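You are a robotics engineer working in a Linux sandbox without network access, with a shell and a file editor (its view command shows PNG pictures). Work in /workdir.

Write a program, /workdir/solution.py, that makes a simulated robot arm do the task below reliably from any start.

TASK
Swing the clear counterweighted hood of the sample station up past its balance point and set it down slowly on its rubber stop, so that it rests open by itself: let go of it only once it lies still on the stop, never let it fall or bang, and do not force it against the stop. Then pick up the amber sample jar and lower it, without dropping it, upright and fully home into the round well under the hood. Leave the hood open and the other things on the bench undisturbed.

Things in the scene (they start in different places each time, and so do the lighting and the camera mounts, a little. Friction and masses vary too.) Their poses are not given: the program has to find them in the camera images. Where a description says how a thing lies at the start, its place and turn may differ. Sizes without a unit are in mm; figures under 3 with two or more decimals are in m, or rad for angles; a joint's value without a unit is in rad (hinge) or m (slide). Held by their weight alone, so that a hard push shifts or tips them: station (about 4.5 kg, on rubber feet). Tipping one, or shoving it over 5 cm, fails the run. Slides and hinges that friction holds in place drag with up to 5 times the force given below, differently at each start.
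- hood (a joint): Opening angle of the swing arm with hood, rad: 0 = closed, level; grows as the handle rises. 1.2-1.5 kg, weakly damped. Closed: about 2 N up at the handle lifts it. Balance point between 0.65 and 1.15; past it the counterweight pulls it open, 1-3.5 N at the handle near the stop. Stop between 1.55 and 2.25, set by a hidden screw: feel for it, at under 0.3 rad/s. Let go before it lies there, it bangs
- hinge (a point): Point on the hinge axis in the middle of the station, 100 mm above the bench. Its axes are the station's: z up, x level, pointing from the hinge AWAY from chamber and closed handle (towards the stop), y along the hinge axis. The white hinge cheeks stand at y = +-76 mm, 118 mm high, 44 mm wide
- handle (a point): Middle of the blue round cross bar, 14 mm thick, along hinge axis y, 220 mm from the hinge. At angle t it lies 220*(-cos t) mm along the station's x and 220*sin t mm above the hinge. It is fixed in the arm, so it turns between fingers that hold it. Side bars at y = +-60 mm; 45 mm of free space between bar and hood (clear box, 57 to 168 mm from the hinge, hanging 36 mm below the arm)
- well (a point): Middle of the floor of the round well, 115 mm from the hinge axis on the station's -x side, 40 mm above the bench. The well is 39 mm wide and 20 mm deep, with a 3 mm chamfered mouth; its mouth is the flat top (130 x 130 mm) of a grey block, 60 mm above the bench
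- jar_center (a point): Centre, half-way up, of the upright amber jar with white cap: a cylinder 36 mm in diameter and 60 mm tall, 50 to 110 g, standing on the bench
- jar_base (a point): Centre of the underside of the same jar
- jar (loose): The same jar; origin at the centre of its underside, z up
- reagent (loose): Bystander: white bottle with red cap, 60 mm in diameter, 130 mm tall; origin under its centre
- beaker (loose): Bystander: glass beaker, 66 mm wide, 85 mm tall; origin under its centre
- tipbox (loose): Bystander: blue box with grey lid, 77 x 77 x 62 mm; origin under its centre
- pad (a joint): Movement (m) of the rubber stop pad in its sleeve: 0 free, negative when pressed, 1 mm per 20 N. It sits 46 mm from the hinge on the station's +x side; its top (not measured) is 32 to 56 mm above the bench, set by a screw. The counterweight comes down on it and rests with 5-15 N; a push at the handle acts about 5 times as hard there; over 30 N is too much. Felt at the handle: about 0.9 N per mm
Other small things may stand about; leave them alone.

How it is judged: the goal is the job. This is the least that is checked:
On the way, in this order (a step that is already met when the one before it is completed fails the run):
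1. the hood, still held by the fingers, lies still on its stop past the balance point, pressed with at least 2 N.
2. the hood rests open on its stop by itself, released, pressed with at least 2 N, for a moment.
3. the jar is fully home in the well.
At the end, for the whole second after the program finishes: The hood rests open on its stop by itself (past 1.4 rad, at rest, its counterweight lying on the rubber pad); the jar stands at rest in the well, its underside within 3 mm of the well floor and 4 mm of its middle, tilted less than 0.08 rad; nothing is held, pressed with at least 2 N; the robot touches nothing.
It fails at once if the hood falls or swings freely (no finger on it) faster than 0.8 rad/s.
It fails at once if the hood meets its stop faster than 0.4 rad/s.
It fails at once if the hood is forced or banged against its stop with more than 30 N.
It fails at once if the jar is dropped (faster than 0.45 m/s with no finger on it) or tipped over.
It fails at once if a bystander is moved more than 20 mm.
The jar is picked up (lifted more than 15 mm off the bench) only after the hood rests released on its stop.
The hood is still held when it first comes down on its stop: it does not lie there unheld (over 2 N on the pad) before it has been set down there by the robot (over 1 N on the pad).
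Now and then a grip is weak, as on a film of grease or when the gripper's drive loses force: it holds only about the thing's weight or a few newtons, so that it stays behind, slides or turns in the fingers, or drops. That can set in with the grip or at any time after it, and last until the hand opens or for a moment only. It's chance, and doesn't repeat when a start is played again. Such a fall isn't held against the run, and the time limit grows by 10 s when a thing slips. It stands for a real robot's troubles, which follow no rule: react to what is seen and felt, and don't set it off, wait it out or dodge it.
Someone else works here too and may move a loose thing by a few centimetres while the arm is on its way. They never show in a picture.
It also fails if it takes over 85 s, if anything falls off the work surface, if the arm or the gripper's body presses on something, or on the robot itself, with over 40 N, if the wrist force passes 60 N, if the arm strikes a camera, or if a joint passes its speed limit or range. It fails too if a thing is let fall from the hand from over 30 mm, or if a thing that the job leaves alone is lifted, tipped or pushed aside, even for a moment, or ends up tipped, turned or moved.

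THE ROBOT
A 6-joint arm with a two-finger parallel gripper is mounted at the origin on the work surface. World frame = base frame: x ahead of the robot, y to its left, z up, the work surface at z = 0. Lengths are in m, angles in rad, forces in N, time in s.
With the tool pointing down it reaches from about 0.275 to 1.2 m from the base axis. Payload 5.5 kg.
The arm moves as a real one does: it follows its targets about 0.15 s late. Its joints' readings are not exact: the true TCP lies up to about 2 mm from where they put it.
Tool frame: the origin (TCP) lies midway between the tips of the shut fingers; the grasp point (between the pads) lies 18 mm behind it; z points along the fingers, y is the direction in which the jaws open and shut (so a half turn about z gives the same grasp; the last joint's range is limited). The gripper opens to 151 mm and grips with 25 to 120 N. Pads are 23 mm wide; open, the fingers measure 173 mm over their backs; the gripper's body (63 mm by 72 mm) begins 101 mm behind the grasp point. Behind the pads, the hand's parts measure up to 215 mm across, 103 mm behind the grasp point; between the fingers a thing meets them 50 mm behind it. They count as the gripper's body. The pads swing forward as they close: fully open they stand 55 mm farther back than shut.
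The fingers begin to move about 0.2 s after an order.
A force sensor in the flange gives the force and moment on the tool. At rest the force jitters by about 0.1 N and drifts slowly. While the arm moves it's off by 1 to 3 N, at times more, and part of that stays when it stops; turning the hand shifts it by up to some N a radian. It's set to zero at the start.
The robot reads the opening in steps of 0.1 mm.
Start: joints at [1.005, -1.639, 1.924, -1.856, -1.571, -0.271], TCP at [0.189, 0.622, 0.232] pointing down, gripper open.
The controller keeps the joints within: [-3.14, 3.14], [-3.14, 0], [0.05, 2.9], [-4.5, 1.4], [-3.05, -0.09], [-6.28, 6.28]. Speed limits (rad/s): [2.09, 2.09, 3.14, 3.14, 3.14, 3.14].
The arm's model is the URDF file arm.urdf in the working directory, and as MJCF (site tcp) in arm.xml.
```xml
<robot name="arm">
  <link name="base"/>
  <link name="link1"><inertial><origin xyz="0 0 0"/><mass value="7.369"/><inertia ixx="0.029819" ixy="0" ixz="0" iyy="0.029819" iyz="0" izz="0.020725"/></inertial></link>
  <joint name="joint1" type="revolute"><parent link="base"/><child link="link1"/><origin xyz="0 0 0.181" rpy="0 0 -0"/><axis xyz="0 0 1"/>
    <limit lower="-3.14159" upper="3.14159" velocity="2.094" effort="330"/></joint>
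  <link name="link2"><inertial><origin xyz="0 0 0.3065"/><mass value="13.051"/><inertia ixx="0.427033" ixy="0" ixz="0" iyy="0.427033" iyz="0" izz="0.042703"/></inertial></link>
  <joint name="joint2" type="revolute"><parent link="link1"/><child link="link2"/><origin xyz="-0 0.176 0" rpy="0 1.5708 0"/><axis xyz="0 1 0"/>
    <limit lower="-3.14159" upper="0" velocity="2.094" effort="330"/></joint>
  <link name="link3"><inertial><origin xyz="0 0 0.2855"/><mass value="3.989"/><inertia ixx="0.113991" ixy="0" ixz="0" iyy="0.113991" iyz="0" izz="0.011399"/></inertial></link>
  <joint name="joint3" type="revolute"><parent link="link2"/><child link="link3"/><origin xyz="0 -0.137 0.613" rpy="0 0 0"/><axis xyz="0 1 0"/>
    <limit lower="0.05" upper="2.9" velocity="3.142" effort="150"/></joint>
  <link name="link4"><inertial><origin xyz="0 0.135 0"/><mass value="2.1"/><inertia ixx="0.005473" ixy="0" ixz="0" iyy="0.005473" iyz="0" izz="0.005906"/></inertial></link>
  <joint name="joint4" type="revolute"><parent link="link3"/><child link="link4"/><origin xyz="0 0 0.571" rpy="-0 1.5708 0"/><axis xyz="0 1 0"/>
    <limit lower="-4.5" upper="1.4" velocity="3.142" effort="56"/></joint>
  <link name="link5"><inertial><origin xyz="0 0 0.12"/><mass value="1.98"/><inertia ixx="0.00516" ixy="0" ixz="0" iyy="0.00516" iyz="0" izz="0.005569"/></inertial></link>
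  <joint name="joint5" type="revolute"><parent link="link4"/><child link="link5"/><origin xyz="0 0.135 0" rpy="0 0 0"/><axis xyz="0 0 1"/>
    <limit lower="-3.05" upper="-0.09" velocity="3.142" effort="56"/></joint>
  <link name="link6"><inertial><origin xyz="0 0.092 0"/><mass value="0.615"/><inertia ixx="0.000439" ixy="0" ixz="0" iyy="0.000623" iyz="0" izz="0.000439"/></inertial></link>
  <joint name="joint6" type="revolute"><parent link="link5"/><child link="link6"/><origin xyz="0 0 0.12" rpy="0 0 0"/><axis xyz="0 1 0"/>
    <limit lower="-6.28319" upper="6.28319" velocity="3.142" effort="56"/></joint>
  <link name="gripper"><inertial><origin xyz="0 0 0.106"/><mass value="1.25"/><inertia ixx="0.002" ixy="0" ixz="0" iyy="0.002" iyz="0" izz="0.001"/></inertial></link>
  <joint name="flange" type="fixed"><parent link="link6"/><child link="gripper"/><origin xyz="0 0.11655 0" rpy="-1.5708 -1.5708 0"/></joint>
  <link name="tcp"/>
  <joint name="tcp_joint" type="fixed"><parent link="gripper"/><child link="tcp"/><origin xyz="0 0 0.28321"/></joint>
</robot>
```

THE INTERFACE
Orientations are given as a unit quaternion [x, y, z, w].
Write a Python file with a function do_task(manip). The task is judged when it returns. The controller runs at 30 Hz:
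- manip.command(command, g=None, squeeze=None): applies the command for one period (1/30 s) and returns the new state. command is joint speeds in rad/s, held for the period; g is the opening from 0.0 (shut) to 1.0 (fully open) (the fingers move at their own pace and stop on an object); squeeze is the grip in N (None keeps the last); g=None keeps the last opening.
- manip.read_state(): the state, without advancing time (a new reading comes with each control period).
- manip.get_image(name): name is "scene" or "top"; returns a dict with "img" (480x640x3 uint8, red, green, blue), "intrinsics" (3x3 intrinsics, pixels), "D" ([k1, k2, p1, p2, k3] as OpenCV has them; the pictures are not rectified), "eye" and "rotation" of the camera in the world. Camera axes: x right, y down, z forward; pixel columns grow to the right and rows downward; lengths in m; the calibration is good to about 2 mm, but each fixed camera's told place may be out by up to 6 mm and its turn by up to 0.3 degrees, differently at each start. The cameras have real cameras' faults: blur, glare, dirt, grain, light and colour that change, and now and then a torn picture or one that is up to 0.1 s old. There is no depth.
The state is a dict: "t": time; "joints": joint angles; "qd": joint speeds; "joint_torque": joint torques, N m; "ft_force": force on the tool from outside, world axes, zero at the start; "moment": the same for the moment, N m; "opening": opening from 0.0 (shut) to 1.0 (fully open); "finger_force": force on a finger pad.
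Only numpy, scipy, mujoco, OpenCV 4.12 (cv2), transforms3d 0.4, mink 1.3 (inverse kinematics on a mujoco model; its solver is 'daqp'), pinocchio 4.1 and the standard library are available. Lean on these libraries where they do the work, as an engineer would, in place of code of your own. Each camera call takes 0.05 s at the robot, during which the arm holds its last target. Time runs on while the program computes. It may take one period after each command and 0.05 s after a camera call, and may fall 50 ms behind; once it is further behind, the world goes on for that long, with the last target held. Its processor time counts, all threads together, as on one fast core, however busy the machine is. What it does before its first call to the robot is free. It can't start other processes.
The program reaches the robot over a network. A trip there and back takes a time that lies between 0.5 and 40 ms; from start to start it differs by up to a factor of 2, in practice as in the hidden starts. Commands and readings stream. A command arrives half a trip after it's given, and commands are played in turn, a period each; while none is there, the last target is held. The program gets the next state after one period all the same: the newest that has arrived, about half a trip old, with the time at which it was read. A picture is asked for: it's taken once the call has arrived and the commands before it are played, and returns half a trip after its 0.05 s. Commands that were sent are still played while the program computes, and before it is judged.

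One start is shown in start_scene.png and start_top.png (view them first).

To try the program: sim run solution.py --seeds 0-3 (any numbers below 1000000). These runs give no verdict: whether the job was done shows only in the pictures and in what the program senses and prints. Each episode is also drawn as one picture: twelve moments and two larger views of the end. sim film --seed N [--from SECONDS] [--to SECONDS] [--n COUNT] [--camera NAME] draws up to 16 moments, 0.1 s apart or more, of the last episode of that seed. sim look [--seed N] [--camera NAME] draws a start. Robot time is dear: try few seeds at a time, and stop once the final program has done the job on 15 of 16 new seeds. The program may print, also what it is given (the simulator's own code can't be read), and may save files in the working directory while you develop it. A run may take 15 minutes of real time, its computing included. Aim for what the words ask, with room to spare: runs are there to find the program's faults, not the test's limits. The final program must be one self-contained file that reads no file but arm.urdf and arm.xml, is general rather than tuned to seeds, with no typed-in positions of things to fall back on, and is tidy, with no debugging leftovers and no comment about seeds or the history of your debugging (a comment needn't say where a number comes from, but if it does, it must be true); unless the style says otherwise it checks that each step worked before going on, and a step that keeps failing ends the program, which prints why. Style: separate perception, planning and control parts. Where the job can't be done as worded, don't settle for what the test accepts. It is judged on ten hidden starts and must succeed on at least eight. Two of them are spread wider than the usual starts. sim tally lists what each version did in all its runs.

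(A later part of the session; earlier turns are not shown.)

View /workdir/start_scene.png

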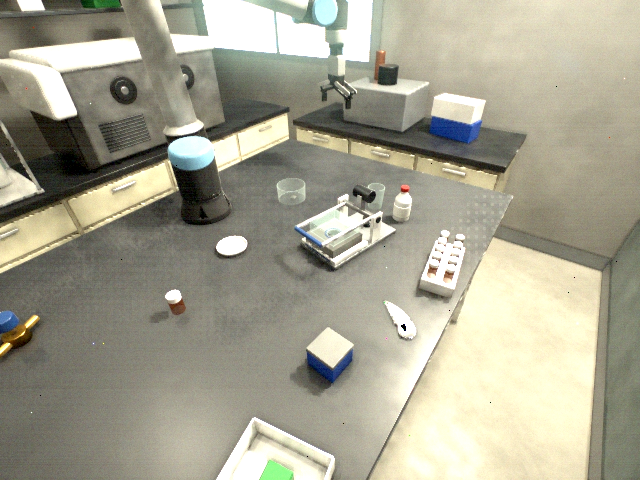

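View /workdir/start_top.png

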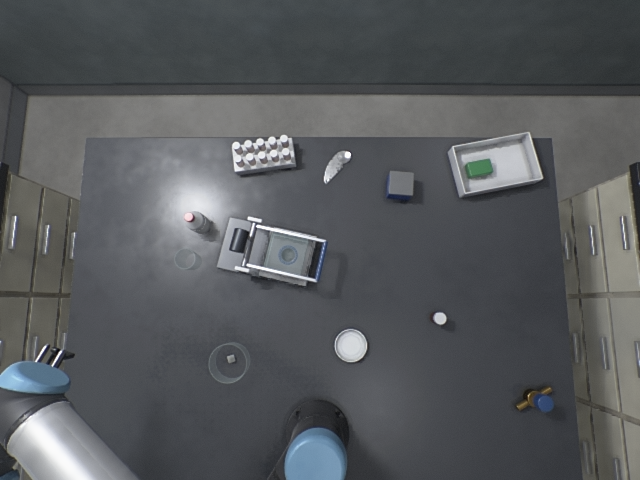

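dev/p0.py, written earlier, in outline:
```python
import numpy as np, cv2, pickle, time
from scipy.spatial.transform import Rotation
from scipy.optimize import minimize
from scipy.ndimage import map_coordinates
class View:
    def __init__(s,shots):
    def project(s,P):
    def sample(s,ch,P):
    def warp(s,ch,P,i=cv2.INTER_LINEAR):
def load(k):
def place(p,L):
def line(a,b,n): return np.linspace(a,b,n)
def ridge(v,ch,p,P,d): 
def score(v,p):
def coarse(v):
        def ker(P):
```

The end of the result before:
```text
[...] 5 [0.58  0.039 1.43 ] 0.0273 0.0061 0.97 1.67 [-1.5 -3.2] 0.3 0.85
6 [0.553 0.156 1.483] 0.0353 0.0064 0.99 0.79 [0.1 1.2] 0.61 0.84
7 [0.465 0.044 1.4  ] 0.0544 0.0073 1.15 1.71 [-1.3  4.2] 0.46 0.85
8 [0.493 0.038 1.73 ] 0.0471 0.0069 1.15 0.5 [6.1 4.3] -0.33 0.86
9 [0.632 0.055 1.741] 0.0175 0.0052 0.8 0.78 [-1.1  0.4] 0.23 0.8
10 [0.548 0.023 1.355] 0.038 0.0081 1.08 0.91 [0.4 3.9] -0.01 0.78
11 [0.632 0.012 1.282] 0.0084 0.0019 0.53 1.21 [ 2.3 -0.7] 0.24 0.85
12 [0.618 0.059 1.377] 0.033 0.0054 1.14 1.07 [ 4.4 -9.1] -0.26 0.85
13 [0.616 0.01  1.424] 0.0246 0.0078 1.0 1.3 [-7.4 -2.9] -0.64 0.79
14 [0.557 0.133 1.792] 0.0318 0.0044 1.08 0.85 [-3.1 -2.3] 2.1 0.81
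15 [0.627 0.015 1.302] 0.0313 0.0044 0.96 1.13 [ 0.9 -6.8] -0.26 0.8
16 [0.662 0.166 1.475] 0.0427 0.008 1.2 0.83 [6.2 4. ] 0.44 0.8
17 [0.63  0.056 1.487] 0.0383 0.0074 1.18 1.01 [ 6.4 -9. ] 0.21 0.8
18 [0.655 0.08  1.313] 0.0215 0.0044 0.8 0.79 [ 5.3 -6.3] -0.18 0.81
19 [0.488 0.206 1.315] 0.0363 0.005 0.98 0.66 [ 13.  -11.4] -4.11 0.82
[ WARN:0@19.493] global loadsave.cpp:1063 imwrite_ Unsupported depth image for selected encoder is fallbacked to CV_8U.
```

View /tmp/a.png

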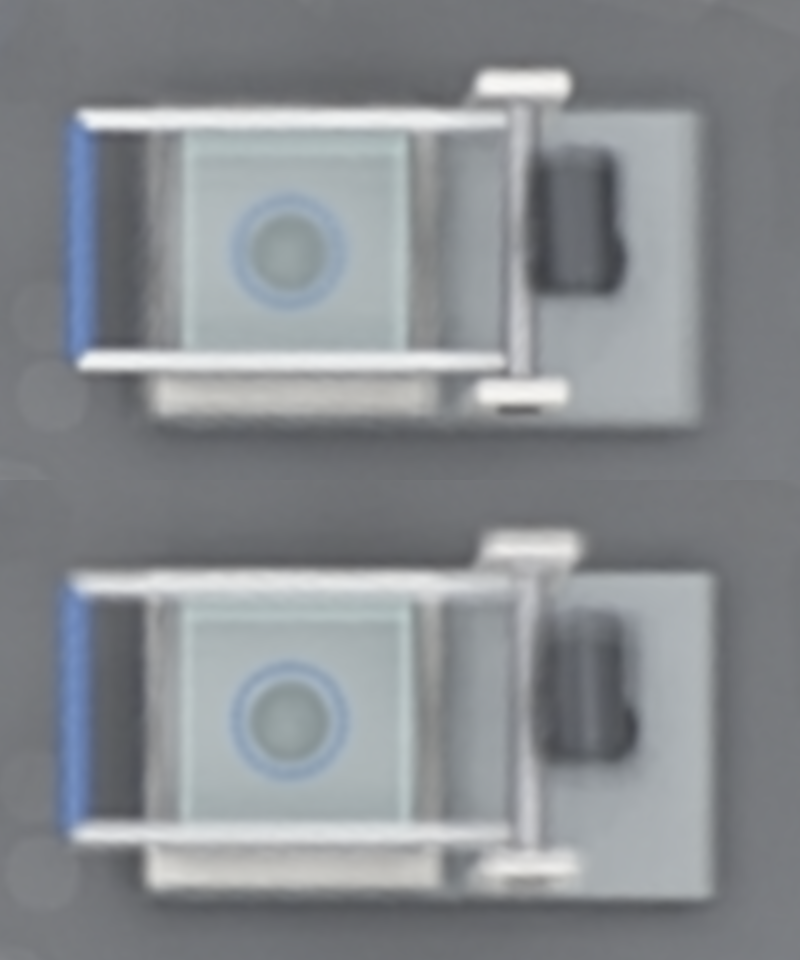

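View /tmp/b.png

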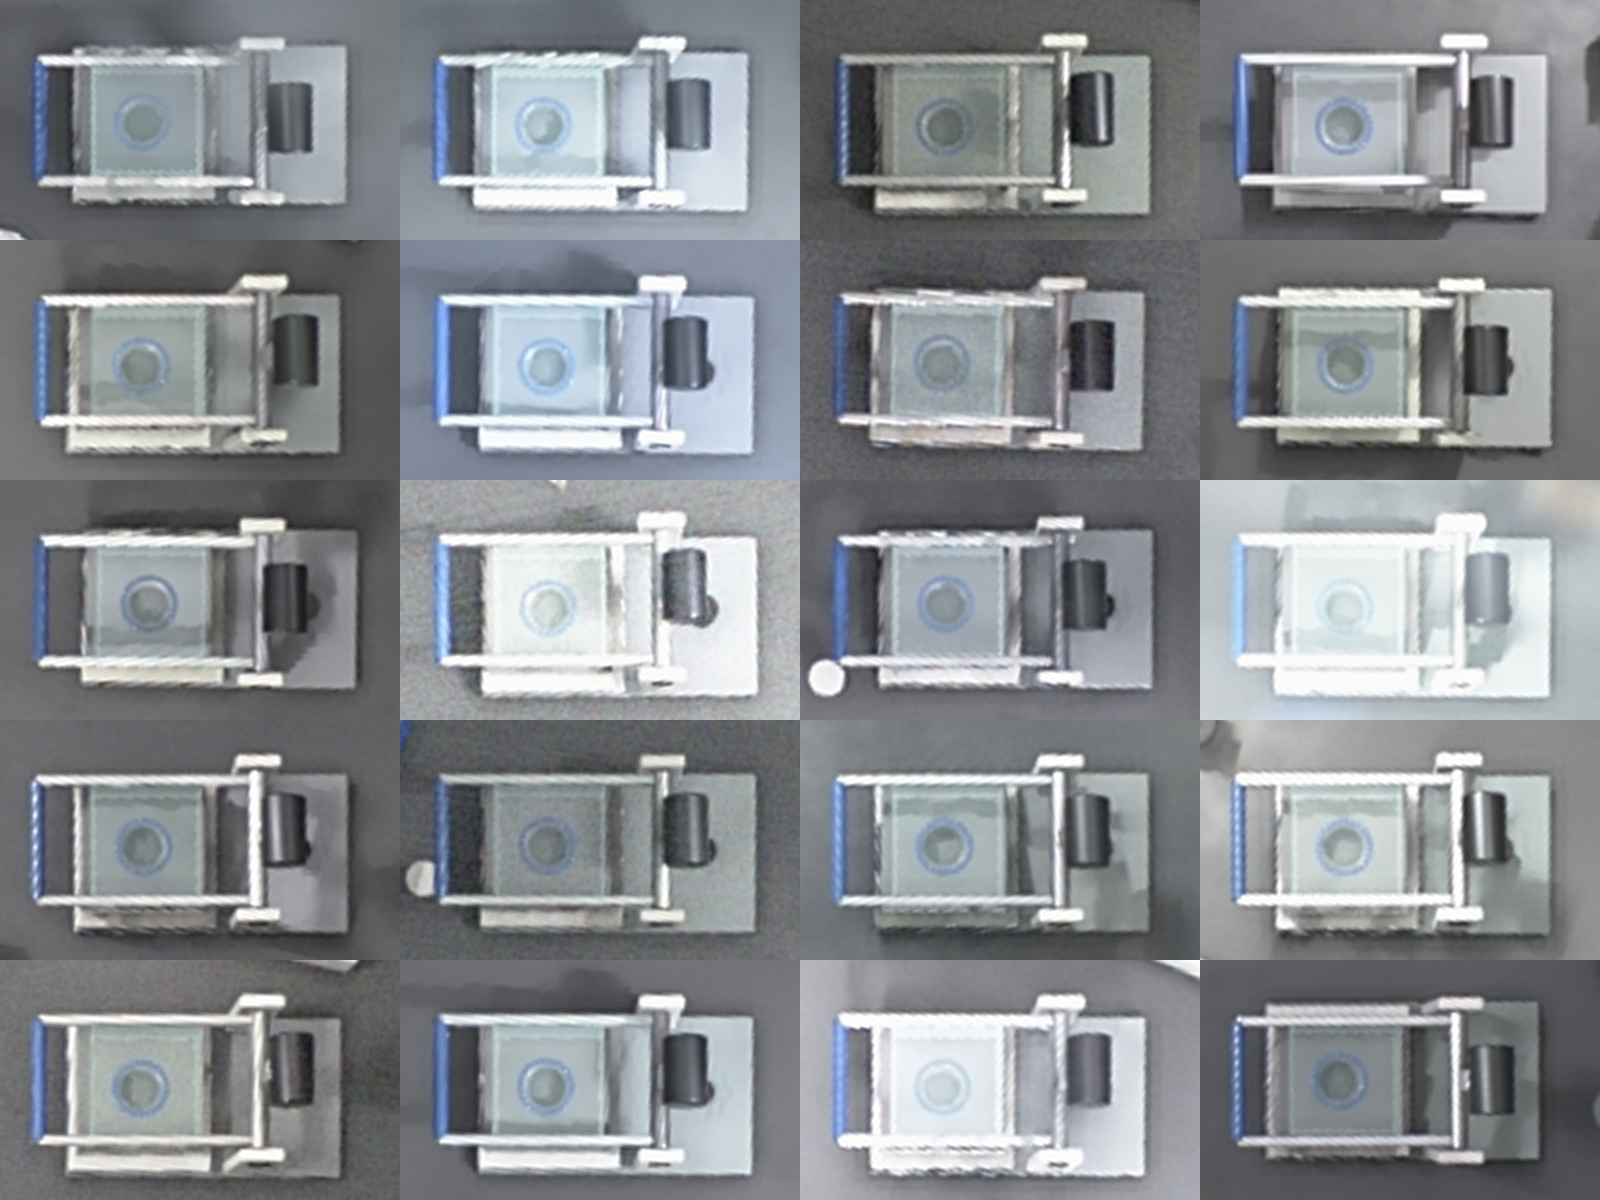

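```bash
cd /workdir; cat > dev/p1.py <<'E'
from p0 import *
rows=[];jars={}
for k in range(20):
    t,s=load(k); res=.002
    xs=np.arange(0.1,.95,res); ys=np.arange(-.7,.7,res)
    G=np.stack([*np.meshgrid(xs,ys),np.full((len(ys),len(xs)),.06)],-1)
    L=t.warp(t.lum,G)
    r=np.hypot(*np.mgrid[-14:15,-14:15])*2
    T=np.clip((19.5-r)/3,0,1).astype(np.float32)
    S=cv2.matchTemplate(cv2.copyMakeBorder(L,14,14,14,14,cv2.BORDER_REPLICATE),T,cv2.TM_CCOEFF_NORMED)
    i,j=np.unravel_index(S.argmax(),S.shape); p=G[i,j]; m=S.max(); cv2.circle(S,(int(j),int(i)),15,0,-1); i,j=np.unravel_index(S.argmax(),S.shape)
    print(k,p.round(3),round(m,2),round(S.max(),2),G[i,j].round(2)); jars[k]=p
    cr=[]
    for v in (t,s):
        u=v.project(p-[0,0,.02]); cr.append(cv2.resize(cv2.getRectSubPix(v.img.astype(np.uint8),(40,40),tuple(u)),None,fx=5,fy=5,interpolation=cv2.INTER_CUBIC))
    rows.append(np.hstack(cr))
cv2.imwrite('/tmp/b.png',np.vstack([np.hstack(rows[i*4:i*4+4]) for i in range(5)])[:,:,::-1])
E
python dev/p1.py
cat > dev/e1.py <<'E'
import sys; sys.path.insert(0,'/workdir/dev')
import numpy as np, pickle
def do_task(m):
    log=[]
    def run(n,v,g=None,sq=None):
        for i in range(n):
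            s=m.command(np.array(v,float),g,sq); log.append((v,g,s))
    z=[0]*6
    run(20,z); run(20,[-.02,0,0,0,0,0]); run(20,z); run(20,[0,0,.02,0,0,0]); run(20,z)
    run(45,z,0.3,25); run(30,z,0.,25); run(30,z,.3,25)
    for i in range(30): run(1,[0,0,0,0,.3*min(1,i/10),0])
    run(30,[0,0,0,0,.3,0])
    for i in range(10): run(1,[0,0,0,0,.3*(1-i/10),0])
    run(20,z); run(60,[0,0,0,0,.05,0]); run(20,z)
    pickle.dump(log,open('/workdir/dev/e1.pkl','wb'))
E
sim run dev/e1.py --seeds 0; python -c "import matplotlib; print(matplotlib.__version__)"
```

View /tmp/b.png

```text
0 [ 0.534 -0.238  0.06 ] 0.96 0.78 [ 0.5  -0.15  0.06]
1 [ 0.41  -0.244  0.06 ] 0.94 0.68 [ 0.71 -0.26  0.06]
2 [ 0.402 -0.216  0.06 ] 0.97 0.7 [0.62 0.49 0.06]
3 [ 0.564 -0.394  0.06 ] 0.95 0.7 [0.84 0.44 0.06]
4 [ 0.484 -0.386  0.06 ] 0.94 0.68 [0.39 0.54 0.06]
5 [ 0.492 -0.396  0.06 ] 0.91 0.67 [ 0.59 -0.31  0.06]
6 [ 0.492 -0.34   0.06 ] 0.95 0.69 [ 0.73 -0.33  0.06]
7 [ 0.524 -0.33   0.06 ] 0.96 0.71 [0.51 0.35 0.06]
8 [ 0.478 -0.342  0.06 ] 0.96 0.67 [0.6  0.35 0.06]
9 [ 0.55  -0.424  0.06 ] 0.85 0.64 [0.23 0.26 0.06]
10 [ 0.422 -0.194  0.06 ] 0.88 0.66 [0.23 0.26 0.06]
11 [ 0.44  -0.322  0.06 ] 0.79 0.69 [ 0.35 -0.39  0.06]
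12 [ 0.462 -0.218  0.06 ] 0.97 0.66 [0.89 0.27 0.06]
13 [ 0.548 -0.226  0.06 ] 0.79 0.69 [ 0.86 -0.08  0.06]
14 [ 0.372 -0.212  0.06 ] 0.97 0.68 [0.7  0.04 0.06]
15 [ 0.426 -0.208  0.06 ] 0.92 0.65 [ 0.7  -0.39  0.06]
16 [ 0.514 -0.388  0.06 ] 0.92 0.68 [0.66 0.35 0.06]
17 [ 0.522 -0.422  0.06 ] 0.94 0.74 [0.47 0.2  0.06]
18 [ 0.514 -0.342  0.06 ] 0.83 0.73 [ 0.21 -0.21  0.06]
19 [ 0.512 -0.27   0.06 ] 0.97 0.75 [ 0.43 -0.52  0.06]
seed 0: ran (13.81 s)
  peaks (forces smoothed over 0.04 s; joint_speed as a share of its limit): {'wrist_N': 0.29, 'joint_speed': 0.1}
seed 0 drawn, picture: /workdir/pics/film_21_0.png
1 run
Traceback (most recent call last):
  File "<string>", line 1, in <module>
    import matplotlib; print(matplotlib.__version__)
    ^^^^^^^^^^^^^^^^^
ModuleNotFoundError: No module named 'matplotlib'
```

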